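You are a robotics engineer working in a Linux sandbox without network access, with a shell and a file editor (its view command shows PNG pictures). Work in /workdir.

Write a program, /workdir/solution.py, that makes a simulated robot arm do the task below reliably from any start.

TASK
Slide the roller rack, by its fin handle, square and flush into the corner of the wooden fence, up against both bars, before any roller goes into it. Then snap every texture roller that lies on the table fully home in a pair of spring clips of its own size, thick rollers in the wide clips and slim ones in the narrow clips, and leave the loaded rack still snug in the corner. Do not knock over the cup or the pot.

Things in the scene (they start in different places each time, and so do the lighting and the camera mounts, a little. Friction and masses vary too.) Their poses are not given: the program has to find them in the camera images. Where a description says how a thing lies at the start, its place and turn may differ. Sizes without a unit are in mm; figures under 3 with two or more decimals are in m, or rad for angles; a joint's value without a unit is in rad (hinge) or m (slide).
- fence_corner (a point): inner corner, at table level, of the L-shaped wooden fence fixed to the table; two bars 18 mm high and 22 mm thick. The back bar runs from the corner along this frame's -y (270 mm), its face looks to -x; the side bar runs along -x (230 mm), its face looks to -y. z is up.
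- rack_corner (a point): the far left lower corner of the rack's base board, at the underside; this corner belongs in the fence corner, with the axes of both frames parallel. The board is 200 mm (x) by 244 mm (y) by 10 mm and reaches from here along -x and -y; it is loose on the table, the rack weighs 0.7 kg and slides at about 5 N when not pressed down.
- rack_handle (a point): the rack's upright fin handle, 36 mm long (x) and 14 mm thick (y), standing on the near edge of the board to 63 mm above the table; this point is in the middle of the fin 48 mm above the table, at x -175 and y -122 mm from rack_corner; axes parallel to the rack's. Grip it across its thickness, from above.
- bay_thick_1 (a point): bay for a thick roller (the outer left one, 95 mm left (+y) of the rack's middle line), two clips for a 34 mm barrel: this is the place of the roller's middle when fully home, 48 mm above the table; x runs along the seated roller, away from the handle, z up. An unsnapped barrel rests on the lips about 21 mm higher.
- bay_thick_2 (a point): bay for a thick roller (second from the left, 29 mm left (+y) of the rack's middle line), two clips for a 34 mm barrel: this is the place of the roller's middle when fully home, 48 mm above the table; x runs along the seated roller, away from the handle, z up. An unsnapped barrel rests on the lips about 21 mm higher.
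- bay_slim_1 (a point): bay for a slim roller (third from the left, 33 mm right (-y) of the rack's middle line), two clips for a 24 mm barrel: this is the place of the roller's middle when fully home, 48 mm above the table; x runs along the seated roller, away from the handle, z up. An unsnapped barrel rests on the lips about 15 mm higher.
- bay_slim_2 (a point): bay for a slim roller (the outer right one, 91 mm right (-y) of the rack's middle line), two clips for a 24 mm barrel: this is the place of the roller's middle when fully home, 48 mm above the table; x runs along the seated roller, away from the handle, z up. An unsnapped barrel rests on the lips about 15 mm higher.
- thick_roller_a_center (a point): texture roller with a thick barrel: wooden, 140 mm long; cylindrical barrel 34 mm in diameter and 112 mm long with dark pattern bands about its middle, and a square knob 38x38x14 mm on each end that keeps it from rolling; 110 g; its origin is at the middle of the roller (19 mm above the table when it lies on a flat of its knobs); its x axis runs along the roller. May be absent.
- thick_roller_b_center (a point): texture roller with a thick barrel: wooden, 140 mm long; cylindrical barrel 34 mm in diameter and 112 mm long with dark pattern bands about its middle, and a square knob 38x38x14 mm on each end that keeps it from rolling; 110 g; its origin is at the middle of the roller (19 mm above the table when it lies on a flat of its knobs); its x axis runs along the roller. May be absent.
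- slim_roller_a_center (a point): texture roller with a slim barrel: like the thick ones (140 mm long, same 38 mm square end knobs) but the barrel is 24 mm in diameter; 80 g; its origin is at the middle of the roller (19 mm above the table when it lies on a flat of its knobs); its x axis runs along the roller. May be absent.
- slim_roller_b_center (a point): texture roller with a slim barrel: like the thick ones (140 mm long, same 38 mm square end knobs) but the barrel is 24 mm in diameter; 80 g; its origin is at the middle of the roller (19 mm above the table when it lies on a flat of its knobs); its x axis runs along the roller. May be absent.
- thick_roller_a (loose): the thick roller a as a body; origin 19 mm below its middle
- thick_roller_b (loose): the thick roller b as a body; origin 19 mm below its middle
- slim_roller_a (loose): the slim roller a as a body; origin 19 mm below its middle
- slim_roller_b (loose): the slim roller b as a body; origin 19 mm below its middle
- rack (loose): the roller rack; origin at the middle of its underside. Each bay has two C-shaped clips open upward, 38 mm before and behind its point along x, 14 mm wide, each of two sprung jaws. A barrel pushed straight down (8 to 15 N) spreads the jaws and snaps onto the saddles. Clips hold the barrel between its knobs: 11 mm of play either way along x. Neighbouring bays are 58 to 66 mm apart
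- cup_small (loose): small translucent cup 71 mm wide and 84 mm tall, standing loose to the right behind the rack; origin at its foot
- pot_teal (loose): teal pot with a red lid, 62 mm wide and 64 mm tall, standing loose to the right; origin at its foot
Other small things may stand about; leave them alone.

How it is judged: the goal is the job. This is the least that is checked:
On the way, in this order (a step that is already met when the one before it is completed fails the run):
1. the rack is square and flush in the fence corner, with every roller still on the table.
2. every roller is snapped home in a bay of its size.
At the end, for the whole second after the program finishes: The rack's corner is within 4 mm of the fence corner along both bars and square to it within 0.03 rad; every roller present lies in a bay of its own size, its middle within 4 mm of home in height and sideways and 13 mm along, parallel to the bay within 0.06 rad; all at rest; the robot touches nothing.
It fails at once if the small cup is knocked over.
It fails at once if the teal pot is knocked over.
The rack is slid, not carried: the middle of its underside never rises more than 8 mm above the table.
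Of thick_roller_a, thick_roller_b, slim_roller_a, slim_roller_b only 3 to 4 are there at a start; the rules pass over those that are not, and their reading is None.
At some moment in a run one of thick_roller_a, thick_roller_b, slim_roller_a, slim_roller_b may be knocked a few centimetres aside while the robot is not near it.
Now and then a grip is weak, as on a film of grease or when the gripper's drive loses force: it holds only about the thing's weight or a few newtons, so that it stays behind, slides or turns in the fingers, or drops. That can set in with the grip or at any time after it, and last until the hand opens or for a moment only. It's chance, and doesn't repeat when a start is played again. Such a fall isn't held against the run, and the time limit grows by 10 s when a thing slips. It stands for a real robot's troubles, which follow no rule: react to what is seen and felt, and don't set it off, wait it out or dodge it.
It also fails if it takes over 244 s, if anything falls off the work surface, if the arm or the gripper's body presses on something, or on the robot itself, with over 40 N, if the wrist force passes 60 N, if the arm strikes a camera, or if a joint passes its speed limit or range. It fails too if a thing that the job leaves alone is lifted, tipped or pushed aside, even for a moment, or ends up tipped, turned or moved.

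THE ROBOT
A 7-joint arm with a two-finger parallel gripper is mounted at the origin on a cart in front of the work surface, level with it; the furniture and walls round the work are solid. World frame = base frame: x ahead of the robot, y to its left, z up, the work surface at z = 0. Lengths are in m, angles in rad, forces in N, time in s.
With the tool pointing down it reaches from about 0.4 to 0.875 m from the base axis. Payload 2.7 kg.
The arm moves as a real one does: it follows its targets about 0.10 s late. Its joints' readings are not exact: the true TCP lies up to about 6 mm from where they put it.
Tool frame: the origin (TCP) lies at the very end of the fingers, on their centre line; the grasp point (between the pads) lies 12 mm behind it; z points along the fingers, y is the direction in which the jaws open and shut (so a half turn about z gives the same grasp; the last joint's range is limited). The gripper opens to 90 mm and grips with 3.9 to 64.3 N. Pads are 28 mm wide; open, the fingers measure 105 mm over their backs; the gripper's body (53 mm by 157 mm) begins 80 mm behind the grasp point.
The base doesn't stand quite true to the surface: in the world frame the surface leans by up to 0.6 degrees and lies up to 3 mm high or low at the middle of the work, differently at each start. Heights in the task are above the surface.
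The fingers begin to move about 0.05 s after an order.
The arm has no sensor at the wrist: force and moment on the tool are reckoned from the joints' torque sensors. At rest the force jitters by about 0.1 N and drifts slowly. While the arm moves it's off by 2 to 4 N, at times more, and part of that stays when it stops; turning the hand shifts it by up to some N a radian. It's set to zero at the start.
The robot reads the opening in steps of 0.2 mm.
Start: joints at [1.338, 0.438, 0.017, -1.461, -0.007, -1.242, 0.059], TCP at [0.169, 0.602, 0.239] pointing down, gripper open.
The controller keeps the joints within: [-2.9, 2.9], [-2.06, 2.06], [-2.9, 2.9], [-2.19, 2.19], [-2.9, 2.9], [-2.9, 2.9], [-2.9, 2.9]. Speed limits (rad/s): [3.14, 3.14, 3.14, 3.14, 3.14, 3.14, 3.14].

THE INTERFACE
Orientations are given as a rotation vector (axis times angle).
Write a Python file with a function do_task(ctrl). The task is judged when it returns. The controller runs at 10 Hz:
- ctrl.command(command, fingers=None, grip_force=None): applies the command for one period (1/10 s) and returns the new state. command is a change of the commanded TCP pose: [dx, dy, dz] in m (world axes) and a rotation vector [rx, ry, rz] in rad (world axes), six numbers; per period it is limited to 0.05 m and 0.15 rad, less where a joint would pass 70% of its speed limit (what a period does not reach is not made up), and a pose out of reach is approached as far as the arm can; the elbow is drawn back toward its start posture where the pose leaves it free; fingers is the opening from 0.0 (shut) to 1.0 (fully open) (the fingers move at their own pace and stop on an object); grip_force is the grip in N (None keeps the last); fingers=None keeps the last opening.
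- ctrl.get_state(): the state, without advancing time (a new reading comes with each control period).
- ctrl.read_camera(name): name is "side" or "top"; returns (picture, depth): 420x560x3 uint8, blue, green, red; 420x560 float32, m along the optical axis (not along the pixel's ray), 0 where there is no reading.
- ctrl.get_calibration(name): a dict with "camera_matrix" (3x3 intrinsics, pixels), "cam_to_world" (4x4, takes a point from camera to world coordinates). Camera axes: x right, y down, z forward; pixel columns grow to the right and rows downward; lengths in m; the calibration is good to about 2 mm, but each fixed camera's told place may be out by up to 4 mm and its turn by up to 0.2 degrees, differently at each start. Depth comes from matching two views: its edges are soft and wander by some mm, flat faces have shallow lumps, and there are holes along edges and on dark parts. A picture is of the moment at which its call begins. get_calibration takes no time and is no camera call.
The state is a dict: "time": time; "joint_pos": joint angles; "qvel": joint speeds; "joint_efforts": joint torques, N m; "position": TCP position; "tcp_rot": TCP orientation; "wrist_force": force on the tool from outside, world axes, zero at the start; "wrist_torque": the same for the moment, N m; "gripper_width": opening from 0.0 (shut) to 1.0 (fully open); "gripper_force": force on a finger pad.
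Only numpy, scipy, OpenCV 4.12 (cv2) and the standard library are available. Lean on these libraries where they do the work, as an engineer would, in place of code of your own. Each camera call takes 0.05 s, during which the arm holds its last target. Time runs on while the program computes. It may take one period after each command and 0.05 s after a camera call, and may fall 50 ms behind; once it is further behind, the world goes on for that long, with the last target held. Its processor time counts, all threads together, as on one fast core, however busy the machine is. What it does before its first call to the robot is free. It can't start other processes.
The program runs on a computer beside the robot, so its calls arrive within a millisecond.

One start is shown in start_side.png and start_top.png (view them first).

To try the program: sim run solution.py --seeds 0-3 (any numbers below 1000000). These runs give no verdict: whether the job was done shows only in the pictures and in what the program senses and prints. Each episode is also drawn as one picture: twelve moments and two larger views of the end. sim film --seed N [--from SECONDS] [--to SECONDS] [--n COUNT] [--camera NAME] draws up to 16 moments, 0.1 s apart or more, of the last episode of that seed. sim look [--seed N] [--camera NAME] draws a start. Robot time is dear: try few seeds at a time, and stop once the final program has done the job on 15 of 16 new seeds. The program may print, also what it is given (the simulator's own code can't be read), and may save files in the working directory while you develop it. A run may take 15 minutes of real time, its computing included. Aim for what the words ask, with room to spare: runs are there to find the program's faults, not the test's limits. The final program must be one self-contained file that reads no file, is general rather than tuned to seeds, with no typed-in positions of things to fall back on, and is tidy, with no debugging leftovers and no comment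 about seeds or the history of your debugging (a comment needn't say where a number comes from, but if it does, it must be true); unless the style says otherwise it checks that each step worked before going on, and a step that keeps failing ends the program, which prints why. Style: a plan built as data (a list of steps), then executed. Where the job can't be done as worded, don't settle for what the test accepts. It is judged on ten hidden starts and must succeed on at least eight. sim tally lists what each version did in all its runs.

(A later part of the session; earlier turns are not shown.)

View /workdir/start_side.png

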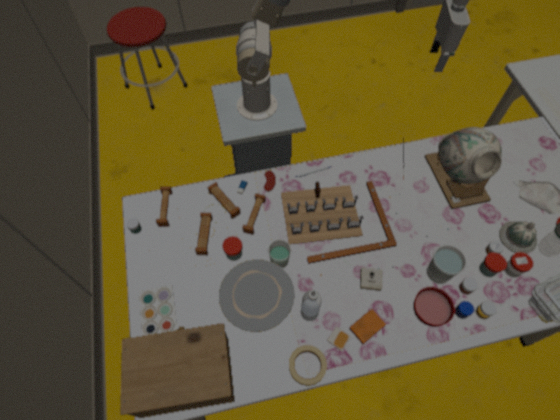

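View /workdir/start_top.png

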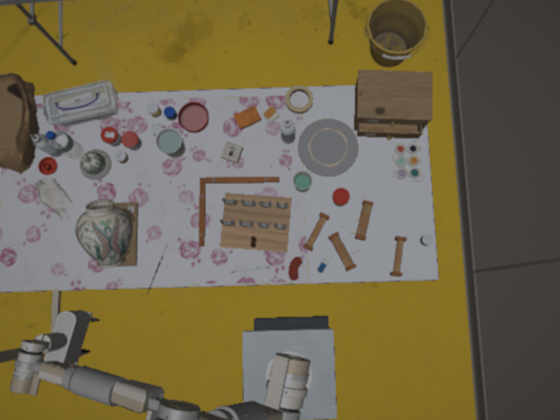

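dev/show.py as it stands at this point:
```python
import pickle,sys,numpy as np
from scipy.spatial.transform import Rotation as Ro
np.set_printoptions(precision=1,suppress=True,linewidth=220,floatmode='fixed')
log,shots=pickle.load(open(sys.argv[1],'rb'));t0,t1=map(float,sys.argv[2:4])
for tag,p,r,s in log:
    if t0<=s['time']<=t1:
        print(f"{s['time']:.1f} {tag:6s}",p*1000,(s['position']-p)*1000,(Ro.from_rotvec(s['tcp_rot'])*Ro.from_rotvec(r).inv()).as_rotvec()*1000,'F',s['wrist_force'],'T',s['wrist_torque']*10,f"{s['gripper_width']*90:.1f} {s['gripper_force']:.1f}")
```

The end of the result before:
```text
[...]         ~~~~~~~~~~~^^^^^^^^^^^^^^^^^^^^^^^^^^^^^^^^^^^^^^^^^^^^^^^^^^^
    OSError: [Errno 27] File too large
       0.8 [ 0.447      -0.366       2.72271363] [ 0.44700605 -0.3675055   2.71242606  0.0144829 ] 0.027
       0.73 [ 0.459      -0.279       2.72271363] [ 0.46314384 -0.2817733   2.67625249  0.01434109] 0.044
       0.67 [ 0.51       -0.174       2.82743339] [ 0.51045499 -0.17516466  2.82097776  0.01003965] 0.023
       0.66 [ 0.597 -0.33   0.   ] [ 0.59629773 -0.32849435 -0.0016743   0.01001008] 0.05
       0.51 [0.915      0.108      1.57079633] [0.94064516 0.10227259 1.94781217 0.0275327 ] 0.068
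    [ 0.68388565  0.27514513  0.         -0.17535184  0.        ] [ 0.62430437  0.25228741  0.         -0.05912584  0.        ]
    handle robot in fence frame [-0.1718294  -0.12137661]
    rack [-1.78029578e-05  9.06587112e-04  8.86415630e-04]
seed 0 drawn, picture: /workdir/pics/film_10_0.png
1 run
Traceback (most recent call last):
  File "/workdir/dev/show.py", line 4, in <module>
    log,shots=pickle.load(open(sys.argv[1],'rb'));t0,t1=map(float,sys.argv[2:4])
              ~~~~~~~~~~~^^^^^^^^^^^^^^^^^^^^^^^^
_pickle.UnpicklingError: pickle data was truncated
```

View /workdir/pics/film_10_0.png

```bash
cd /workdir; ls -la data/exp2.pkl; python3 - <<'E'
import pickle,io
# recover whatever was written before the file size limit
u=pickle._Unpickler(open('data/exp2.pkl','rb'))
try: u.load()
except Exception as e: print(type(e))
objs=list(u.memo.values())
log=[o for o in objs if isinstance(o,list) and len(o)>300][0]
shots={}
for st in u.metastack:
    for i,o in enumerate(st):
        if isinstance(o,str) and i+1<len(st) and (o.endswith('_cal') or (isinstance(st[i+1],tuple) and len(st[i+1])==2 and isinstance(st[i+1][0],dict))): shots[o]=st[i+1]
print(len(log),list(shots))
pickle.dump((log,shots),open('data/exp2b.pkl','wb'))
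E
python3 dev/show.py data/exp2b.pkl 9 100 | grep -v -e ' go ' -e carry | cut -c1-150 > log.txt; head -130 log.txt
```

```bash
cd /workdir; tail -n +131 log.txt | grep -v lift
```

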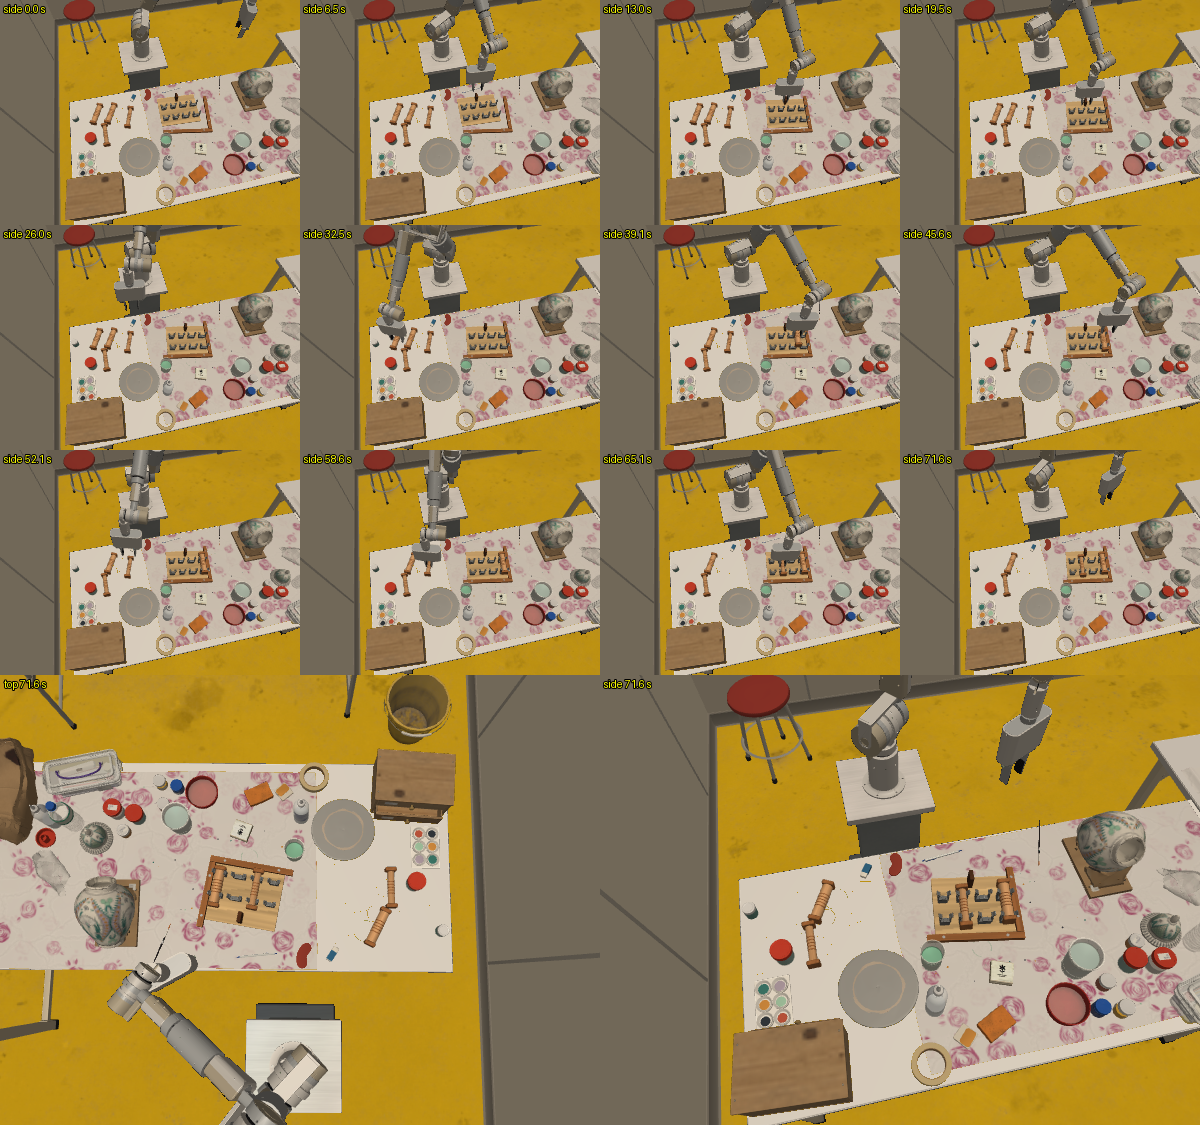

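```text
-rw-r--r-- 1 agent agent 67108864 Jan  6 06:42 data/exp2.pkl
<class 'EOFError'>
651 ['top_cal', 'side_cal', 'start', 'park', 'hover', 'cornered', 'over0']
9.1 down   [442.4 140.8  34.0] [0.2 0.6 0.8] [ 0.2 -1.7  0.2] F [ 2.6 -4.4  0.5] T [-7.2 -4.5 -1.8] 45.0 0.0
9.2 down   [442.4 140.8  33.9] [0.2 0.7 0.9] [ 0.4 -1.7  0.2] F [ 2.6 -4.4  0.6] T [-7.2 -4.5 -1.8] 45.0 0.0
9.2 grip   [442.4 140.8  33.8] [0.3 0.7 0.9] [ 0.6 -1.8  0.2] F [ 2.5 -4.4  0.8] T [-7.3 -4.5 -1.8] 42.3 0.0
9.3 grip   [442.4 140.8  33.7] [0.1 0.7 0.9] [ 0.7 -1.5 -0.3] F [ 3.2 -4.3  0.5] T [-7.0 -5.4 -1.9] 32.0 0.0
9.4 grip   [442.4 140.8  33.6] [-0.4  0.6  0.7] [ 0.6 -0.7 -0.9] F [ 2.8 -4.2  0.2] T [-7.2 -4.8 -1.8] 20.1 0.0
9.6 grip   [442.4 140.8  33.5] [-0.4  0.4  0.8] [ 0.7 -0.5 -3.1] F [ 2.5 -3.8  2.2] T [-3.5 -3.9 -3.1] 13.9 39.9
9.7 grip   [442.4 140.8  33.5] [-0.4  0.4  0.8] [ 0.7 -0.5 -3.0] F [ 2.4 -5.4  3.8] T [-6.6 -3.8 -3.0] 13.9 39.9
9.8 grip   [442.4 140.8  33.6] [-0.4  0.4  0.7] [ 0.9 -0.4 -3.3] F [ 0.6 -6.0  6.9] T [-7.0 -0.7 -5.0] 13.9 40.0
9.8 grip   [442.4 140.8  33.8] [-0.4  0.4  0.5] [ 1.0 -0.3 -3.3] F [ 0.2 -5.8  9.3] T [-7.0  0.6 -5.0] 13.9 40.0
9.9 grip   [442.4 140.8  34.1] [-0.4  0.4  0.2] [ 1.0 -0.2 -3.5] F [-0.2 -5.9 10.3] T [-7.4  1.3 -4.8] 13.9 40.0
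10.1 slide  [442.7 141.2  34.5] [-0.7  0.1 -0.2] [ 0.8 -0.2 -2.6] F [-0.8 -5.7 10.2] T [-6.4  2.2 -4.6] 13.9 40.0
10.2 slide  [443.7 142.2  34.9] [-1.7 -0.9 -0.6] [ 0.5 -0.3 -0.7] F [-0.4 -5.3  9.7] T [-5.6  1.7 -3.6] 13.9 40.0
10.2 slide  [445.3 143.8  35.3] [-3.2 -2.6 -1.0] [ 0.3 -0.3  1.3] F [-0.2 -5.3  8.4] T [-5.4  0.7 -1.1] 13.9 40.0
10.3 slide  [447.4 146.0  35.6] [-4.9 -4.3 -1.3] [0.3 0.2 1.9] F [ 0.9 -5.2 -1.9] T [-4.6 -2.0 -0.5] 13.9 40.0
10.4 slide  [450.0 148.6  35.3] [-4.8 -5.2 -0.6] [0.1 0.9 1.5] F [ 1.2 -4.8 -4.2] T [-4.9 -1.7 -1.5] 13.9 40.0
10.6 slide  [452.9 151.6  35.0] [-3.8 -4.8  0.2] [ 0.0 -0.5  3.9] F [ 1.1 -4.7 -4.1] T [-5.0 -0.6 -1.5] 13.9 40.0
10.7 slide  [456.1 154.9  34.7] [-3.2 -4.4  0.6] [-0.4 -1.2  6.6] F [ 2.0 -5.5 -3.7] T [-6.0 -2.3 -2.0] 13.9 40.0
10.8 slide  [459.4 158.3  34.4] [-3.0 -4.2  0.9] [-0.9 -1.6  8.5] F [ 1.0 -5.1 -3.3] T [-5.0 -1.4 -1.5] 13.9 40.0
10.8 slide  [462.7 161.7  34.1] [-2.9 -3.6  1.0] [-0.9 -1.9  9.9] F [ 1.0 -5.0 -2.4] T [-4.2 -2.1 -2.0] 13.9 40.0
10.9 slide  [465.9 165.0  33.8] [-2.7 -2.9  1.1] [-0.6 -2.1 10.8] F [ 1.3 -4.9 -3.6] T [-4.3 -2.3 -1.8] 13.9 40.0
11.1 slide  [468.8 168.0  33.5] [-2.5 -2.4  1.2] [-0.3 -2.1 10.1] F [ 1.5 -5.2 -3.5] T [-5.2 -2.8 -1.9] 13.9 40.0
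11.2 slide  [471.4 170.7  33.2] [-2.4 -2.1  1.4] [-0.0 -1.5  7.7] F [-1.1 -6.9  0.5] T [-8.7  1.5 -2.2] 13.9 40.0
11.2 slide  [473.5 172.9  33.1] [-1.9 -1.9  1.6] [ 0.1 -1.6  5.4] F [-2.2 -7.6  2.9] T [-10.3   4.1  -2.6] 13.9 40.0
11.3 slide  [475.1 174.5  33.2] [-1.2 -1.3  1.6] [-0.3 -2.1  4.5] F [-2.6 -7.9  3.2] T [-11.1   5.1  -2.6] 13.9 40.0
11.4 slide  [476.0 175.5  33.2] [-0.6 -0.2  1.6] [-0.3 -2.8  3.6] F [-1.1 -8.3  2.1] T [-12.1   2.5  -3.5] 13.9 40.0
11.6 slide  [476.4 175.8  33.2] [0.0 1.3 1.6] [-0.5 -3.5  3.7] F [ 0.3 -8.5  2.9] T [-13.0   0.6  -4.0] 13.9 40.0
11.7 slide  [476.4 175.8  33.2] [0.3 2.0 1.5] [-0.9 -3.2  3.8] F [-0.9 -8.9  9.1] T [-13.8   2.3  -4.2] 13.9 40.0
11.8 slide  [476.4 175.8  33.5] [0.4 2.0 1.0] [-1.6 -2.6  3.6] F [-1.2 -9.6  8.6] T [-14.6   2.8  -4.1] 13.9 40.0
11.8 slide  [476.4 175.8  33.8] [0.5 2.0 0.4] [-2.2 -2.0  3.7] F [-0.9 -9.4  8.3] T [-14.5   1.8  -4.1] 13.9 40.0
11.9 slide  [476.4 175.8  34.1] [ 0.6  2.0 -0.1] [-2.8 -1.3  3.7] F [-0.3 -9.3  8.6] T [-14.1   1.0  -4.2] 13.9 40.0
12.1 pushy  [476.8 177.8  34.4] [ 0.2 -0.0 -0.6] [-3.8 -0.7  3.6] F [  0.1 -10.7   8.5] T [-16.9  -0.2  -4.0] 13.9 40.0
12.2 pushy  [477.2 179.7  34.7] [-0.1 -1.6 -1.0] [-5.1 -0.4  2.8] F [  1.4 -11.6   9.0] T [-18.2  -2.4  -4.5] 13.9 40.0
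12.2 pushy  [477.6 181.7  35.1] [-0.3 -1.1 -1.3] [-3.9 -0.5  1.9] F [ 1.9 -8.4  3.0] T [-12.7  -3.9  -4.8] 13.9 40.0
12.3 pushy  [477.9 183.7  35.1] [-0.6 -0.4 -1.3] [-3.0 -0.0  2.7] F [ 1.9 -7.2  1.1] T [-10.2  -4.0  -3.9] 13.9 40.0
12.4 pushy  [478.1 185.7  35.0] [-0.9 -0.2 -1.2] [-2.6  0.6  3.2] F [ 1.8 -7.3  0.2] T [-10.3  -4.7  -4.0] 13.9 40.0
12.6 pushy  [478.3 187.7  34.9] [-1.0 -0.7 -1.1] [-2.4  1.3  2.4] F [ 2.4 -7.2  0.4] T [-9.9 -5.3 -4.1] 13.9 40.0
12.7 pushy  [478.4 189.7  34.8] [-1.2 -1.5 -1.0] [-2.8  2.1  0.6] F [ 1.8 -8.3  0.6] T [-12.1  -4.1  -5.3] 13.9 40.0
12.8 pushy  [478.5 191.7  34.7] [-1.3 -3.5 -0.9] [-4.7  2.8 -0.4] F [  1.8 -12.1  -0.1] T [-18.8  -4.2  -4.5] 13.9 40.0
12.8 pushy  [478.6 193.7  34.6] [-1.4 -5.4 -0.7] [-6.7  3.3 -1.4] F [  2.0 -15.4  -0.1] T [-24.9  -4.5  -4.0] 13.9 40.1
12.9 pushy  [478.7 195.7  34.4] [-1.5 -7.4 -0.5] [-8.9  3.9 -2.4] F [  1.7 -19.0   0.9] T [-31.8  -4.0  -3.5] 14.1 40.1
13.1 pushy  [478.7 197.1  34.4] [-1.6 -8.8 -0.3] [-10.9   4.4  -3.3] F [  1.6 -22.0   2.3] T [-37.3  -3.7  -3.0] 14.1 40.1
13.2 pushy  [478.7 197.1  34.4] [-1.6 -8.9 -0.4] [-12.3   5.0  -4.1] F [  1.4 -23.3   3.5] T [-39.2  -3.0  -2.6] 14.1 40.1
13.2 pushy  [478.7 197.1  34.4] [-1.6 -8.9 -0.6] [-12.8   5.7  -4.6] F [  0.0 -23.6   4.6] T [-39.5  -0.8  -2.4] 14.1 40.0
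13.3 pushy  [478.7 197.1  34.5] [-1.6 -8.8 -0.6] [-12.9   6.3  -4.8] F [ -1.2 -24.0   4.1] T [-40.7   1.6  -2.3] 14.1 40.0
13.4 pushy  [478.7 197.1  34.6] [-1.5 -8.8 -0.5] [-13.0   6.7  -4.7] F [ -2.5 -24.0   3.3] T [-41.7   3.8  -2.1] 14.1 40.0
13.6 pushy  [478.7 197.1  34.6] [-1.6 -8.8 -0.4] [-13.2   7.1  -4.8] F [ -3.3 -24.3   2.9] T [-42.6   5.6  -2.2] 14.1 40.0
13.7 pushy  [478.7 197.2  34.6] [-1.6 -8.8 -0.4] [-13.4   7.6  -4.8] F [ -4.0 -24.9   2.7] T [-44.2   7.3  -2.2] 14.1 40.0
13.8 pushy  [478.7 197.2  34.7] [-1.6 -8.8 -0.3] [-13.5   8.0  -4.8] F [ -4.8 -25.3   2.8] T [-44.9   8.6  -2.2] 14.1 40.0
13.8 pushy  [478.7 197.2  34.7] [-1.6 -8.8 -0.2] [-13.7   8.5  -4.9] F [ -5.4 -25.6   2.8] T [-45.6  10.4  -2.2] 14.1 40.0
13.9 pushy  [478.7 197.2  34.7] [-1.5 -8.8 -0.2] [-13.9   8.9  -4.9] F [ -6.6 -25.7   2.8] T [-46.2  12.4  -2.0] 14.1 40.0
14.1 pushxy [480.5 196.2  34.7] [-3.2 -7.9 -0.2] [-13.7   9.5  -4.8] F [ -7.2 -24.3   2.8] T [-43.2  13.4  -2.1] 14.1 40.0
14.2 pushxy [482.2 195.2  34.7] [-4.9 -7.0 -0.5] [-12.5  10.7  -5.4] F [ -7.5 -21.3   2.9] T [-36.8  14.1  -1.7] 14.1 40.0
14.2 pushxy [483.9 194.2  34.7] [-6.4 -6.1 -0.8] [-11.2  11.9  -5.9] F [ -7.6 -18.7   2.9] T [-30.3  14.0  -1.4] 14.1 40.0
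14.3 pushxy [485.6 193.2  34.8] [-7.9 -5.2 -1.0] [-9.9 13.1 -5.4] F [ -8.1 -16.6   2.1] T [-25.9  15.3  -1.7] 14.1 40.0
14.4 pushxy [487.4 192.2  34.7] [-8.0 -4.4 -0.6] [-8.8 12.4 -4.6] F [ -7.0 -16.0  -0.5] T [-27.0  13.8  -2.1] 13.9 39.9
14.6 pushxy [489.3 191.5  34.6] [-7.3 -3.9  0.2] [-7.4  9.8 -4.4] F [ -6.7 -15.6  -1.9] T [-27.5  13.8  -2.2] 13.9 40.0
14.7 pushxy [491.2 191.1  34.4] [-7.0 -3.8  1.2] [-6.3  8.1 -4.3] F [ -5.4 -15.1  -4.5] T [-28.5  12.1  -2.9] 13.9 40.0
14.8 pushxy [493.2 190.8  34.0] [-6.8 -3.8  2.1] [-5.7  6.8 -4.2] F [ -5.5 -15.1  -5.0] T [-28.9  12.6  -2.7] 13.9 40.0
14.8 pushxy [495.2 190.5  33.7] [-6.7 -3.9  2.3] [-5.6  6.6 -4.2] F [ -5.4 -15.4  -4.0] T [-28.7  11.9  -2.6] 13.9 40.0
14.9 pushxy [497.1 190.1  33.3] [-6.6 -3.9  2.4] [-5.6  6.5 -4.4] F [ -5.5 -15.4  -3.5] T [-28.5  11.1  -2.9] 13.9 40.0
15.1 pushxy [499.1 189.8  33.0] [-7.0 -3.9  2.4] [-5.7  7.3 -4.4] F [ -7.3 -15.6  -1.2] T [-28.0  14.6  -2.6] 13.9 40.0
15.2 pushxy [501.1 189.4  32.9] [-7.6 -3.9  2.3] [-5.8  8.5 -4.4] F [-11.0 -14.8   0.0] T [-25.7  20.9  -2.2] 13.9 40.0
15.2 pushxy [503.0 189.0  32.7] [-9.6 -3.6  1.9] [-5.7 12.8 -5.0] F [-14.3 -15.1   3.4] T [-24.7  25.8  -2.4] 13.9 40.1
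15.3 pushxy [505.0 188.5  32.8] [-11.6  -3.1   1.4] [-5.9 16.8 -5.1] F [-18.9 -14.6   6.1] T [-22.3  32.4  -3.5] 13.9 40.3
15.4 pushxy [505.1 188.3  33.0] [-11.8  -3.1   1.0] [-5.9 20.1 -5.0] F [-21.7 -14.0   7.7] T [-21.2  37.0  -3.9] 14.1 40.3
15.6 pushxy [505.0 188.3  33.2] [-11.7  -3.0   0.7] [-6.1 20.9 -3.7] F [-21.7 -14.4   7.3] T [-21.7  38.0  -3.5] 14.1 40.2
15.7 pushxy [505.0 188.3  33.5] [-11.7  -3.0   0.4] [-6.3 21.4 -2.7] F [-21.5 -14.2   8.7] T [-21.3  37.2  -4.8] 14.1 40.2
15.8 pushxy [505.0 188.2  33.8] [-11.7  -3.0   0.1] [-6.5 21.9 -2.6] F [-21.8 -13.8  11.9] T [-20.5  37.4  -5.1] 14.1 40.2
15.8 pushxy [505.0 188.2  34.2] [-11.7  -3.0  -0.4] [-6.9 22.3 -2.6] F [-22.1 -13.2  15.7] T [-19.6  37.7  -5.2] 14.1 40.3
15.9 pushxy [505.0 188.2  34.9] [-11.7  -3.0  -1.1] [-7.3 23.0 -2.2] F [-21.7 -13.1  14.0] T [-19.5  38.0  -4.6] 14.1 40.2
16.1 pushyx [504.4 190.1  35.5] [-11.1  -4.9  -1.7] [-8.2 23.4 -2.4] F [-20.9 -14.4  12.3] T [-21.2  35.7  -4.5] 14.1 40.2
16.1 pushyx [503.9 192.1  36.0] [-10.6  -6.9  -2.2] [-9.4 23.4 -3.8] F [-19.6 -15.7  10.0] T [-22.7  33.5  -3.4] 14.1 40.3
16.2 pushyx [503.7 192.5  36.3] [-10.4  -7.3  -2.5] [-10.7  23.5  -4.9] F [-18.3 -17.0   8.6] T [-24.2  31.3  -2.4] 14.1 40.3
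16.4 pushyx [503.7 192.5  36.6] [-10.4  -7.3  -2.8] [-11.7  23.5  -5.0] F [-17.7 -18.1   8.2] T [-25.9  30.1  -2.3] 14.1 40.4
16.4 pushyx [503.7 192.5  36.9] [-10.4  -7.3  -3.1] [-12.6  23.5  -4.5] F [-16.9 -19.1   7.5] T [-27.4  28.4  -2.6] 14.1 40.4
16.6 pushyx [503.7 192.5  37.2] [-10.4  -7.3  -3.4] [-13.4  23.5  -3.9] F [-16.2 -19.9   7.3] T [-29.1  26.9  -3.0] 14.1 40.4
16.6 pushyx [503.7 192.5  37.4] [-10.4  -7.3  -3.5] [-13.4  23.7  -4.0] F [-16.8 -19.9   4.4] T [-29.0  28.0  -2.9] 14.1 40.4
16.8 pushyx [503.7 192.5  37.5] [-10.4  -7.3  -3.5] [-13.5  23.9  -4.0] F [-16.6 -19.6   3.4] T [-29.1  27.2  -2.9] 14.1 40.4
16.9 pushyx [503.7 192.5  37.6] [-10.4  -7.3  -3.5] [-13.6  24.1  -4.1] F [-16.8 -19.8   3.1] T [-29.4  27.4  -2.9] 14.1 40.4
16.9 pushyx [503.7 192.5  37.6] [-10.4  -7.3  -3.5] [-13.7  24.3  -4.1] F [-16.9 -20.3   2.8] T [-30.4  27.9  -3.0] 14.1 40.4
17.1 pushyx [503.7 192.5  37.6] [-10.4  -7.3  -3.5] [-13.8  24.5  -4.1] F [-17.3 -20.4   2.8] T [-30.7  28.4  -3.1] 14.1 40.4
17.1 pushyx [503.7 192.5  37.6] [-10.4  -7.3  -3.5] [-13.9  24.7  -4.2] F [-17.9 -20.7   2.6] T [-31.0  29.1  -3.1] 14.1 40.4
17.2 pushyx [503.7 192.6  37.6] [-10.4  -7.3  -3.4] [-13.9  24.9  -4.2] F [-18.5 -20.6   2.5] T [-31.5  29.8  -3.0] 14.1 40.4
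17.4 pushyx [503.7 192.6  37.6] [-10.4  -7.3  -3.4] [-14.0  25.1  -4.3] F [-18.5 -20.9   2.3] T [-32.0  30.4  -3.1] 14.1 40.4
17.4 pushyx [503.7 192.6  37.6] [-10.4  -7.3  -3.4] [-14.1  25.2  -4.3] F [-19.1 -21.1   2.5] T [-32.8  31.1  -3.1] 14.1 40.4
17.6 pushyx [503.7 192.6  37.6] [-10.4  -7.3  -3.4] [-14.1  25.4  -4.4] F [-19.3 -21.4   1.8] T [-33.3  31.7  -3.1] 14.1 40.3
17.6 pushyx [503.7 192.6  37.6] [-10.4  -7.3  -3.3] [-14.2  25.6  -4.4] F [-19.9 -21.7   1.7] T [-33.8  32.5  -3.1] 14.1 40.4
17.8 pushyx [503.7 192.6  37.6] [-10.4  -7.3  -3.3] [-14.2  25.8  -4.5] F [-20.4 -21.7   1.9] T [-33.9  33.4  -3.2] 14.1 40.4
17.9 pushyx [503.7 192.6  37.5] [-10.4  -7.3  -3.3] [-14.3  26.0  -4.5] F [-20.9 -21.7   1.7] T [-34.1  34.0  -3.1] 14.1 40.4
17.9 pushyx [503.7 192.6  37.5] [-10.4  -7.3  -3.2] [-14.3  26.1  -4.6] F [-21.1 -21.9   2.0] T [-34.4  34.7  -3.2] 14.1 40.3
18.1 relax  [502.1 191.4  37.5] [-8.8 -6.1 -3.0] [-14.1  26.0  -4.5] F [-21.7 -21.9   1.1] T [-34.9  36.4  -3.1] 14.1 40.3
18.1 relax  [500.4 190.3  37.4] [-7.1 -4.8 -2.2] [-13.4  24.5  -3.7] F [-12.5 -17.6  -2.6] T [-29.8  20.4  -2.6] 14.1 40.0
18.2 relax  [498.8 189.2  37.1] [-5.4 -3.6 -1.5] [-12.0  21.3  -3.0] F [-10.1 -16.3  -5.1] T [-29.7  17.7  -1.8] 13.9 39.9
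18.4 relax  [497.1 188.1  36.8] [-3.7 -2.5 -1.1] [-10.2  17.4  -2.8] F [ -6.4 -15.0  -6.4] T [-28.1  12.4  -1.5] 13.9 39.8
18.4 relax  [495.8 187.2  36.4] [-2.3 -1.6 -0.7] [-8.4 13.6 -2.2] F [ -3.5 -13.6  -7.1] T [-26.1   7.7  -1.6] 13.9 39.8
18.6 relax  [495.8 187.2  36.0] [-2.3 -1.6 -0.3] [-7.2 11.1 -1.9] F [ -1.6 -12.6  -6.6] T [-25.0   5.9  -2.0] 13.9 39.8
18.6 open   [495.8 187.2  35.6] [-1.4 -0.9  0.1] [-5.7  8.2 -1.4] F [ 0.8 -8.8 -5.4] T [-17.1  -0.5  -2.2] 16.6 2.2
18.8 open   [495.8 187.2  35.2] [0.5 1.5 0.8] [-1.5  1.5  0.9] F [ 1.2 -5.6 -2.0] T [-10.6  -1.9  -1.6] 26.9 0.0
18.9 open   [495.8 187.2  34.9] [1.4 2.2 1.6] [ 0.1 -1.5  1.3] F [ 1.7 -5.6 -1.8] T [-10.6  -2.5  -1.8] 38.9 0.0
18.9 open   [495.8 187.2  34.7] [2.0 2.4 2.1] [ 0.9 -3.6  1.3] F [ 2.7 -5.8 -1.8] T [-11.1  -3.9  -2.2] 44.3 0.0
19.1 open   [495.8 187.2  34.5] [1.3 1.7 1.8] [ 0.6 -2.9  0.6] F [ 3.2 -6.0 -1.7] T [-11.0  -5.0  -2.5] 44.8 0.0
19.1 open   [495.8 187.2  34.3] [0.7 0.9 1.6] [ 0.3 -2.3 -0.3] F [ 3.4 -5.5 -1.6] T [-10.1  -5.4  -2.5] 45.0 0.0
19.2 open   [495.8 187.2  34.1] [0.6 0.5 1.5] [ 0.2 -2.2 -1.0] F [ 3.2 -4.8 -1.4] T [-8.9 -5.4 -2.4] 45.0 0.0
19.4 open   [495.8 187.2  33.9] [0.4 0.7 1.5] [ 0.5 -2.1 -0.3] F [ 2.7 -5.1 -1.8] T [-9.7 -4.4 -2.3] 45.0 0.0
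30.7 table  [ 447.0 -367.5   23.5] [-0.4  0.7  0.4] [0.7 0.9 0.0] F [ 3.8 -5.1  0.8] T [-8.4 -6.7 -2.9] 62.9 0.0
30.8 table  [ 447.0 -367.5   22.0] [-0.2  0.6  1.2] [0.2 0.0 0.0] F [ 3.8 -5.1  1.5] T [-8.3 -6.9 -3.0] 62.9 0.0
30.9 table  [ 447.0 -367.5   20.5] [0.1 0.5 2.0] [-0.5 -1.1 -0.0] F [ 3.4 -5.3  1.7] T [-8.7 -6.4 -2.9] 62.9 0.0
31.0 table  [ 447.0 -367.5   19.0] [0.3 0.3 2.8] [-1.3 -2.3 -0.0] F [ 3.6 -5.5  1.2] T [-9.1 -6.6 -3.1] 62.9 0.0
31.1 table  [ 447.0 -367.5   17.5] [0.7 0.1 3.7] [-2.0 -3.6 -0.0] F [ 3.4 -5.5  1.5] T [-8.9 -6.3 -2.9] 62.9 0.0
31.2 table  [ 447.0 -367.5   16.0] [ 0.9 -0.1  4.4] [-2.7 -4.6 -0.0] F [ 3.9 -5.6  1.2] T [-9.5 -6.8 -3.2] 62.9 0.0
31.3 table  [ 447.0 -367.5   14.5] [0.7 0.0 3.9] [-2.2 -3.9 -0.0] F [ 4.2 -5.6  0.7] T [-9.5 -7.6 -3.3] 62.9 0.0
31.4 table  [ 447.0 -367.5   13.0] [0.5 0.2 3.2] [-1.6 -2.9 -0.0] F [ 4.0 -5.9  0.5] T [-9.7 -7.1 -3.2] 62.9 0.0
31.5 table  [ 447.0 -367.5   11.5] [0.3 0.3 2.7] [-1.1 -2.2 -0.0] F [ 3.7 -5.5  0.6] T [-9.2 -6.7 -3.1] 62.9 0.0
31.6 table  [ 447.0 -367.5   10.0] [0.2 0.4 2.5] [-0.9 -1.8 -0.0] F [ 3.1 -5.7  1.2] T [-9.7 -5.8 -3.0] 62.9 0.0
31.7 table  [ 447.0 -367.5    8.5] [0.2 0.4 2.4] [-0.8 -1.6 -0.0] F [ 3.4 -5.8  0.9] T [-9.6 -6.2 -3.0] 62.9 0.0
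31.8 table  [ 447.0 -367.5    7.0] [0.2 0.4 2.3] [-0.8 -1.6 -0.0] F [ 3.6 -5.4  1.0] T [-9.3 -6.1 -2.9] 62.9 0.0
31.9 table  [ 447.0 -367.5    5.5] [0.2 0.4 2.3] [-0.8 -1.6 -0.0] F [ 3.9 -5.7  0.7] T [-9.6 -7.2 -3.2] 62.9 0.0
32.0 table  [ 447.0 -367.5    4.0] [0.2 0.4 2.3] [-0.8 -1.6 -0.0] F [ 4.0 -5.5  1.2] T [-9.0 -7.6 -3.2] 62.9 0.0
32.1 table  [ 447.0 -367.5    2.5] [0.2 0.4 2.3] [-0.8 -1.6 -0.0] F [ 4.0 -5.8  1.2] T [-9.8 -7.4 -3.3] 62.9 0.0
32.2 table  [ 447.0 -367.5    1.0] [0.2 0.4 3.5] [-0.4 -1.4  0.4] F [ 0.9 -2.7 17.5] T [ 2.4 -3.5 -1.8] 63.1 8.1
32.3 table  [ 447.0 -367.5    9.5] [ 0.2  0.3 -5.0] [-0.3 -1.0  0.6] F [-0.9 -0.6 23.2] T [ 9.2 -0.4 -0.9] 63.1 11.0
32.4 table  [ 447.0 -367.5    9.5] [ 0.3  0.1 -4.5] [-1.3 -0.9  0.1] F [ 4.1 -5.6  0.4] T [-9.4 -7.0 -3.1] 62.9 0.0
32.5 table  [ 447.0 -367.5    9.5] [-0.6  0.7 -4.0] [0.9 1.9 0.0] F [ 3.5 -5.9 -0.1] T [-10.5  -5.9  -3.1] 62.9 0.0
32.6 table  [ 447.0 -367.5    9.5] [-0.5  0.7 -2.7] [ 0.8  1.5 -0.1] F [ 3.3 -6.6 -0.2] T [-11.6  -5.9  -3.3] 62.9 0.0
32.7 table  [ 447.0 -367.5    9.5] [-0.1  0.4 -1.2] [-0.0  0.0 -0.1] F [ 3.3 -6.2  0.3] T [-10.8  -5.7  -3.0] 62.9 0.0
32.8 grip   [ 447.0 -367.5    9.5] [ 0.3  0.2 -0.1] [-0.8 -1.3 -0.0] F [ 2.5 -6.3  0.5] T [-10.8  -4.4  -2.8] 60.4 0.0
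32.9 grip   [ 447.0 -367.5    9.5] [ 0.6 -0.0  0.7] [-1.3 -2.1 -0.0] F [ 1.8 -6.3  0.4] T [-10.8  -3.2  -2.5] 49.9 0.0
33.0 grip   [ 447.0 -367.5    9.5] [0.3 0.3 0.8] [-1.1 -1.9 -0.0] F [ 2.0 -6.0  0.6] T [-10.3  -3.5  -2.6] 38.1 0.0
33.1 grip   [ 447.0 -367.5    9.5] [0.1 0.3 0.8] [-0.9 -1.7 -0.1] F [ 1.9 -6.1  0.4] T [-10.6  -3.8  -2.5] 33.6 30.0
33.2 grip   [ 447.0 -367.5    9.5] [0.1 0.4 0.8] [-0.8 -1.6 -0.1] F [ 2.1 -6.2  0.2] T [-10.6  -3.9  -2.6] 33.6 30.0
```

```text
33.3 grip   [ 447.0 -367.5    9.5] [0.1 0.4 0.8] [-0.7 -1.6 -0.0] F [ 2.2 -6.1  0.0] T [-10.5  -4.0  -2.6] 33.6 30.0
33.4 grip   [ 447.0 -367.5    9.5] [0.1 0.5 0.8] [-0.7 -1.5 -0.0] F [ 2.2 -6.1  0.0] T [-10.4  -4.1  -2.7] 33.6 30.0
33.5 grip   [ 447.0 -367.5    9.5] [0.1 0.5 0.8] [-0.6 -1.5 -0.0] F [ 2.1 -5.9 -0.2] T [-10.1  -3.9  -2.6] 33.6 30.0
41.6 press  [605.4 262.3  68.5] [-0.1  0.3  2.4] [-0.5 -1.5 -0.0] F [ 3.3 -3.5 -1.2] T [-6.2 -5.7 -2.2] 33.6 30.0
41.7 press  [605.4 262.3  67.0] [0.4 0.5 2.8] [-0.0 -2.5 -0.0] F [ 3.0 -3.3 -1.6] T [-5.6 -5.3 -1.9] 33.6 30.0
41.8 press  [605.4 262.3  65.5] [0.6 0.6 2.7] [ 0.1 -2.6 -0.0] F [ 3.1 -3.4 -1.3] T [-6.0 -5.5 -2.1] 33.6 30.0
41.9 press  [605.4 262.3  64.0] [0.7 0.6 2.7] [ 0.1 -2.7 -0.0] F [ 3.8 -3.9 -1.2] T [-6.9 -6.4 -2.4] 33.6 30.0
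42.0 press  [605.4 262.3  62.5] [0.2 0.2 2.4] [-0.6 -1.7 -0.1] F [ 3.4 -4.4 -1.0] T [-8.1 -5.8 -2.3] 33.6 30.0
42.1 press  [605.4 262.3  61.0] [ 0.3 -0.3  2.5] [-1.2 -1.7 -0.5] F [ 3.4 -5.2  0.4] T [-9.4 -5.5 -2.6] 33.6 30.0
42.2 press  [605.4 262.3  59.5] [ 0.6 -0.3  2.9] [-1.0 -2.4 -0.6] F [ 3.3 -5.6  2.5] T [-10.8  -4.9  -2.7] 33.6 30.0
42.3 press  [605.4 262.3  58.0] [ 0.9 -0.2  3.3] [-0.8 -3.1 -0.6] F [ 2.9 -6.8  4.4] T [-12.7  -4.3  -2.6] 33.6 30.0
42.4 press  [605.4 262.3  56.5] [ 1.1 -0.2  3.4] [-0.7 -3.5 -0.5] F [ 2.9 -6.7  5.2] T [-12.5  -4.8  -2.7] 33.6 30.0
42.5 press  [605.4 262.3  55.0] [ 1.2 -0.2  3.5] [-0.6 -3.8 -0.5] F [ 3.0 -6.8  5.7] T [-12.5  -4.9  -2.7] 33.6 30.0
42.6 press  [605.4 262.3  53.5] [ 1.2 -0.2  3.5] [-0.6 -3.8 -0.6] F [ 3.2 -7.1  5.3] T [-12.7  -5.4  -2.8] 33.6 30.0
42.7 press  [605.4 262.3  52.0] [ 1.1 -0.2  3.3] [-0.6 -3.7 -0.6] F [ 3.9 -6.6  3.9] T [-12.3  -6.6  -2.9] 33.6 30.0
42.8 press  [605.4 262.3  50.5] [ 0.8 -0.1  2.8] [-0.5 -3.0 -0.6] F [ 4.7 -6.0  2.8] T [-10.8  -7.7  -2.8] 33.6 30.0
42.9 press  [605.4 262.3  49.0] [ 0.2 -0.0  2.1] [-0.7 -1.6 -0.4] F [ 4.3 -6.7  0.4] T [-12.0  -7.8  -3.0] 33.6 30.0
43.0 press  [605.4 262.3  47.5] [-0.4  0.1  1.5] [-0.9 -0.3 -0.2] F [ 4.1 -6.3 -1.1] T [-11.1  -7.0  -2.7] 33.6 30.0
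43.1 press  [605.4 262.3  46.0] [-0.7  0.2  1.3] [-1.0  0.4 -0.1] F [ 3.7 -6.4 -1.5] T [-11.8  -6.4  -2.9] 33.6 30.0
43.2 press  [605.4 262.3  44.5] [-0.7  0.2  1.4] [-1.0  0.3  0.0] F [ 3.3 -6.4 -1.5] T [-11.5  -5.6  -2.7] 33.6 30.0
43.3 press  [605.4 262.3  43.0] [-0.4  0.3  1.7] [-0.9 -0.3  0.1] F [ 3.4 -6.0 -1.5] T [-10.6  -5.9  -2.7] 33.6 30.0
43.4 press  [605.4 262.3  41.5] [-0.1  0.5  2.1] [-0.3 -1.3  0.1] F [ 3.0 -5.3 -1.6] T [-9.5 -5.0 -2.3] 33.6 30.0
43.5 press  [605.4 262.3  40.0] [0.1 0.6 3.2] [-0.4 -1.6  0.2] F [ 0.1 -5.8  8.9] T [-10.7   0.5  -2.4] 33.6 30.0
43.6 press  [605.4 262.3  38.5] [0.1 0.6 4.6] [-0.5 -1.8  0.3] F [-2.5 -6.1 15.8] T [-11.9   6.1  -2.5] 33.6 30.0
43.7 press  [605.4 262.3  37.0] [0.1 0.6 6.0] [-0.6 -2.1  0.3] F [-4.9 -6.6 23.0] T [-12.8  11.6  -2.4] 33.6 30.0
43.8 press  [605.4 262.3  35.5] [0.2 0.7 7.4] [-0.7 -2.5  0.4] F [-6.9 -7.0 30.2] T [-14.0  16.0  -2.5] 33.6 30.0
43.9 press  [605.4 262.3  44.9] [ 1.1  1.2 -3.0] [ 1.0 -5.3  0.6] F [ 3.7 -4.8 -1.4] T [-8.0 -6.1 -2.4] 36.3 0.0
44.0 open   [605.4 262.3  44.9] [ 0.7  1.4 -2.9] [ 1.6 -4.2  0.5] F [ 4.0 -4.8  0.4] T [-8.8 -6.3 -2.6] 46.8 0.0
44.1 open   [605.4 262.3  44.9] [-0.9  0.6 -3.0] [-0.5  0.6  0.6] F [ 3.9 -5.6 -1.0] T [-9.8 -6.7 -2.7] 53.2 0.0
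44.2 open   [605.4 262.3  44.9] [-1.6  0.4 -3.0] [-1.2  2.5  0.8] F [ 4.0 -5.1 -0.9] T [-9.1 -6.5 -2.6] 53.9 0.0
44.3 open   [605.4 262.3  44.9] [-1.9 -0.1 -2.9] [-2.3  3.3  0.5] F [ 3.5 -4.8 -1.2] T [-8.7 -5.7 -2.3] 54.1 0.0
44.4 open   [605.4 262.3  44.9] [-2.0 -0.5 -2.9] [-2.9  3.8  0.2] F [ 3.3 -4.7 -1.3] T [-9.0 -5.6 -2.3] 54.1 0.0
44.5 open   [605.4 262.3  44.9] [-1.8 -0.4 -2.2] [-2.6  3.2  0.2] F [ 3.3 -4.7 -1.8] T [-9.0 -5.3 -2.3] 54.1 0.0
44.6 open   [605.4 262.3  44.9] [-0.8  0.0 -0.7] [-1.4  0.5  0.1] F [ 2.5 -5.5 -1.0] T [-9.7 -4.2 -2.1] 54.1 0.0
44.7 open   [605.4 262.3  44.9] [-0.2  0.3  0.3] [-0.8 -0.8  0.1] F [ 2.4 -5.0 -1.4] T [-9.0 -3.7 -2.0] 54.1 0.0
55.4 table  [ 510.5 -175.2   23.5] [-0.2  0.6  1.0] [ 0.2 -0.1 -0.5] F [ 2.0 -3.3 -0.4] T [-5.7 -3.7 -1.7] 62.9 0.0
55.5 table  [ 510.5 -175.2   22.0] [0.1 0.5 2.0] [-0.2 -1.3 -0.3] F [ 2.3 -3.2 -0.3] T [-6.2 -3.8 -1.8] 62.9 0.0
55.6 table  [ 510.5 -175.2   20.5] [0.5 0.4 3.0] [-0.6 -3.0 -0.2] F [ 2.2 -3.5 -0.5] T [-6.0 -3.5 -1.7] 62.9 0.0
55.7 table  [ 510.5 -175.2   19.0] [0.8 0.3 3.6] [-0.9 -4.1 -0.1] F [ 2.3 -4.2  0.3] T [-7.1 -3.9 -1.9] 62.9 0.0
55.8 table  [ 510.5 -175.2   17.5] [0.6 0.3 3.3] [-0.9 -3.5 -0.1] F [ 2.2 -4.4  0.1] T [-7.7 -4.0 -2.1] 62.9 0.0
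55.9 table  [ 510.5 -175.2   16.0] [0.4 0.4 2.9] [-0.7 -2.7 -0.1] F [ 2.1 -4.3 -0.4] T [-7.7 -3.5 -1.9] 62.9 0.0
56.0 table  [ 510.5 -175.2   14.5] [0.3 0.4 2.6] [-0.7 -2.1 -0.1] F [ 1.8 -4.6 -0.6] T [-8.4 -3.0 -2.0] 62.9 0.0
56.1 table  [ 510.5 -175.2   13.0] [0.2 0.4 2.4] [-0.6 -1.8 -0.0] F [ 2.2 -4.6 -0.1] T [-8.2 -3.6 -2.0] 62.9 0.0
56.2 table  [ 510.5 -175.2   11.5] [0.2 0.4 2.4] [-0.6 -1.7 -0.0] F [ 2.0 -5.4 -1.1] T [-9.9 -3.0 -2.2] 62.9 0.0
56.3 table  [ 510.5 -175.2   10.0] [0.2 0.4 2.3] [-0.6 -1.7 -0.0] F [ 2.2 -5.3 -1.6] T [-9.6 -3.3 -2.2] 62.9 0.0
56.4 table  [ 510.5 -175.2    8.5] [0.2 0.4 2.3] [-0.6 -1.6 -0.0] F [ 2.4 -5.6 -1.1] T [-10.1  -3.9  -2.4] 62.9 0.0
56.5 table  [ 510.5 -175.2    7.0] [0.2 0.4 2.3] [-0.6 -1.6 -0.0] F [ 2.3 -5.6 -1.0] T [-10.0  -3.8  -2.3] 62.9 0.0
56.6 table  [ 510.5 -175.2    5.5] [0.2 0.4 2.3] [-0.6 -1.6 -0.0] F [ 2.9 -5.5 -0.1] T [-9.4 -4.8 -2.5] 62.9 0.0
56.7 table  [ 510.5 -175.2    4.0] [0.2 0.4 2.3] [-0.6 -1.6 -0.0] F [ 2.5 -4.9 -0.1] T [-8.6 -4.1 -2.3] 62.9 0.0
56.8 table  [ 510.5 -175.2    2.5] [0.2 0.4 2.9] [-0.4 -1.5  0.3] F [-0.4 -3.5 16.4] T [ 0.7  0.2 -1.0] 62.9 8.2
56.9 table  [ 510.5 -175.2   10.4] [ 0.2  0.3 -5.0] [-0.5 -1.2  0.4] F [-2.2 -2.3 19.8] T [ 4.0  3.4 -0.4] 63.1 9.8
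57.0 table  [ 510.5 -175.2   10.4] [ 0.0  0.3 -4.4] [-1.3 -0.4  0.3] F [ 2.5 -5.1 -0.2] T [-9.1 -4.1 -2.2] 62.9 0.0
57.1 table  [ 510.5 -175.2   10.4] [-1.1  0.6 -3.7] [-0.2  2.7  0.1] F [ 2.6 -4.7 -0.2] T [-8.3 -4.3 -2.2] 62.9 0.0
57.2 table  [ 510.5 -175.2   10.4] [-1.0  0.5 -2.5] [-0.1  2.3 -0.1] F [ 2.7 -5.1 -0.4] T [-9.1 -4.7 -2.3] 62.9 0.0
57.3 table  [ 510.5 -175.2   10.4] [-0.6  0.4 -1.2] [-0.3  0.8 -0.2] F [ 2.2 -4.8 -0.4] T [-8.4 -3.7 -2.1] 62.9 0.0
57.4 grip   [ 510.5 -175.2   10.4] [-0.2  0.4 -0.2] [-0.5 -0.5 -0.2] F [ 2.1 -4.6 -0.7] T [-8.3 -3.7 -2.0] 60.4 0.0
57.5 grip   [ 510.5 -175.2   10.4] [0.1 0.3 0.4] [-0.6 -1.4 -0.1] F [ 2.6 -4.5 -0.5] T [-8.1 -4.3 -2.2] 49.9 0.0
57.6 grip   [ 510.5 -175.2   10.4] [0.3 0.3 0.8] [-0.7 -1.9 -0.1] F [ 2.7 -4.7 -0.5] T [-8.5 -4.1 -2.3] 38.1 0.0
57.7 grip   [ 510.5 -175.2   10.4] [0.5 0.3 1.0] [-0.8 -2.2 -0.0] F [ 2.1 -5.0 -0.5] T [-8.8 -3.8 -2.3] 26.0 0.0
57.8 grip   [ 510.5 -175.2   10.4] [0.6 0.3 1.0] [-0.7 -2.3 -0.1] F [ 2.4 -4.9 -1.1] T [-8.7 -4.1 -2.3] 23.5 30.0
57.9 grip   [ 510.5 -175.2   10.4] [0.7 0.3 1.0] [-0.8 -2.4  0.0] F [ 2.6 -4.9 -1.6] T [-8.7 -4.2 -2.2] 23.5 30.0
58.0 grip   [ 510.5 -175.2   10.4] [0.8 0.3 1.1] [-0.8 -2.6  0.0] F [ 2.5 -4.6 -1.9] T [-8.4 -4.3 -2.2] 23.5 30.0
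58.1 grip   [ 510.5 -175.2   10.4] [0.7 0.3 1.1] [-0.8 -2.4  0.0] F [ 2.4 -4.5 -1.4] T [-8.0 -4.0 -2.1] 23.5 30.0
64.3 press  [583.1 136.2  68.5] [0.3 0.4 2.4] [-0.2 -2.2 -0.0] F [ 2.7 -5.6 -0.9] T [-9.5 -4.7 -2.3] 23.5 30.0
64.4 press  [583.1 136.2  67.0] [0.7 0.5 3.0] [ 0.0 -3.1 -0.0] F [ 2.6 -5.7 -0.0] T [-9.7 -4.7 -2.3] 23.5 30.0
64.5 press  [583.1 136.2  65.5] [0.5 0.5 2.7] [-0.2 -2.4 -0.0] F [ 2.8 -5.6  0.1] T [-9.4 -5.1 -2.4] 23.5 30.0
64.6 press  [583.1 136.2  64.0] [0.1 0.4 2.4] [-0.4 -1.7 -0.0] F [ 2.7 -5.3 -0.1] T [-9.1 -4.9 -2.2] 23.5 30.0
64.7 press  [583.1 136.2  62.5] [0.1 0.4 2.3] [-0.4 -1.6 -0.0] F [ 2.5 -5.3 -0.2] T [-8.9 -4.6 -2.2] 23.5 30.0
64.8 press  [583.1 136.2  61.0] [0.1 0.4 2.3] [-0.4 -1.7 -0.0] F [ 2.9 -4.8 -0.2] T [-8.1 -5.4 -2.3] 23.5 30.0
64.9 press  [583.1 136.2  59.5] [0.2 0.4 2.3] [-0.4 -1.7 -0.0] F [ 2.7 -5.2 -0.3] T [-8.5 -4.4 -2.1] 23.5 30.0
65.0 press  [583.1 136.2  58.0] [0.2 0.4 2.3] [-0.4 -1.7 -0.0] F [ 2.8 -4.8 -0.6] T [-8.7 -5.0 -2.3] 23.5 30.0
65.1 press  [583.1 136.2  56.5] [ 0.2 -0.0  2.5] [-0.9 -1.6 -0.2] F [ 2.3 -6.7  0.8] T [-11.8  -4.0  -2.2] 23.5 30.0
65.2 press  [583.1 136.2  55.0] [ 0.3 -0.6  2.6] [-1.6 -1.8 -0.4] F [ 2.5 -7.1  1.3] T [-12.7  -4.1  -2.2] 23.5 30.0
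65.3 press  [583.1 136.2  53.5] [ 0.5 -0.7  2.8] [-1.5 -2.3 -0.6] F [ 2.1 -7.2  3.5] T [-13.1  -3.3  -2.0] 23.5 30.0
65.4 press  [583.1 136.2  52.0] [ 0.7 -0.6  3.1] [-1.2 -2.8 -0.8] F [ 1.9 -7.5  5.5] T [-13.6  -3.0  -2.0] 23.5 30.0
65.5 press  [583.1 136.2  50.5] [ 0.8 -0.5  3.1] [-1.2 -3.0 -0.7] F [ 2.4 -7.8  5.3] T [-14.4  -4.0  -2.1] 23.5 30.0
65.6 press  [583.1 136.2  49.0] [ 0.7 -0.5  2.9] [-1.1 -2.9 -0.7] F [ 2.5 -7.7  4.3] T [-14.3  -4.3  -2.1] 23.5 30.0
65.7 press  [583.1 136.2  47.5] [ 0.4 -0.4  2.5] [-1.0 -2.1 -0.7] F [ 2.9 -8.2  2.7] T [-14.7  -5.2  -2.2] 23.5 30.0
65.8 press  [583.1 136.2  46.0] [-0.2 -0.2  1.9] [-1.0 -0.9 -0.6] F [ 2.8 -8.8  0.8] T [-16.4  -4.9  -2.1] 23.5 30.0
65.9 press  [583.1 136.2  44.5] [-0.6 -0.1  1.5] [-1.0  0.3 -0.4] F [ 2.9 -9.9 -0.5] T [-17.6  -4.8  -2.5] 23.5 30.0
66.0 press  [583.1 136.2  43.0] [-0.8 -0.0  1.4] [-1.0  0.6 -0.3] F [ 3.1 -9.8 -1.6] T [-18.0  -5.3  -2.7] 23.5 30.0
66.1 press  [583.1 136.2  41.5] [-0.5  0.3  1.7] [-0.5 -0.0 -0.1] F [ 3.1 -9.4 -2.0] T [-17.2  -4.9  -2.7] 23.5 30.0
66.2 press  [583.1 136.2  40.0] [-0.3  0.6  2.4] [-0.4 -0.5  0.1] F [ 1.0 -8.9  8.6] T [-16.3  -1.1  -2.8] 23.5 30.0
66.3 press  [583.1 136.2  38.5] [-0.3  0.6  3.8] [-0.7 -0.7  0.5] F [-1.9 -8.7 15.5] T [-16.0   5.1  -3.2] 23.5 30.0
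66.4 press  [583.1 136.2  37.0] [-0.3  0.6  5.2] [-0.8 -0.8  0.6] F [-4.5 -9.0 24.4] T [-17.0  10.7  -3.1] 23.5 30.0
66.5 press  [583.1 136.2  44.2] [ 0.5  1.1 -2.6] [ 0.5 -3.3  0.0] F [ 3.7 -6.1 -1.0] T [-10.8  -5.7  -2.9] 26.2 0.5
66.6 open   [583.1 136.2  44.2] [ 0.4  1.8 -2.6] [ 1.5 -3.4  0.4] F [ 4.3 -6.0 -0.4] T [-10.6  -6.9  -2.9] 36.7 0.0
66.7 open   [583.1 136.2  44.2] [-0.7  1.6 -2.5] [ 0.6 -0.2  0.9] F [ 4.5 -6.4 -0.6] T [-11.4  -7.9  -3.3] 48.5 0.0
66.8 open   [583.1 136.2  44.2] [-1.4  1.4 -2.6] [-0.0  1.9  1.2] F [ 4.7 -5.9 -1.3] T [-10.5  -8.1  -3.2] 53.3 0.0
66.9 open   [583.1 136.2  44.2] [-1.8  1.2 -2.6] [-0.4  3.1  1.4] F [ 4.5 -5.5 -1.1] T [-10.4  -8.0  -3.1] 53.9 0.0
67.0 open   [583.1 136.2  44.2] [-1.9  0.1 -2.4] [-1.6  3.6  0.2] F [ 4.8 -5.5 -1.6] T [-10.0  -8.2  -3.0] 54.1 0.0
67.1 open   [583.1 136.2  44.2] [-1.7 -0.4 -1.6] [-1.8  2.7 -0.2] F [ 4.9 -5.5 -1.5] T [-9.9 -8.2 -3.1] 54.1 0.0
67.2 open   [583.1 136.2  44.2] [-1.3 -0.5 -0.7] [-1.6  1.4 -0.3] F [ 4.8 -5.2 -1.5] T [-9.6 -8.1 -3.0] 54.1 0.0
67.3 open   [583.1 136.2  44.2] [-0.4  0.0  0.3] [-1.2 -0.7  0.4] F [ 4.5 -5.3 -0.6] T [-9.5 -7.8 -3.0] 54.1 0.0
```

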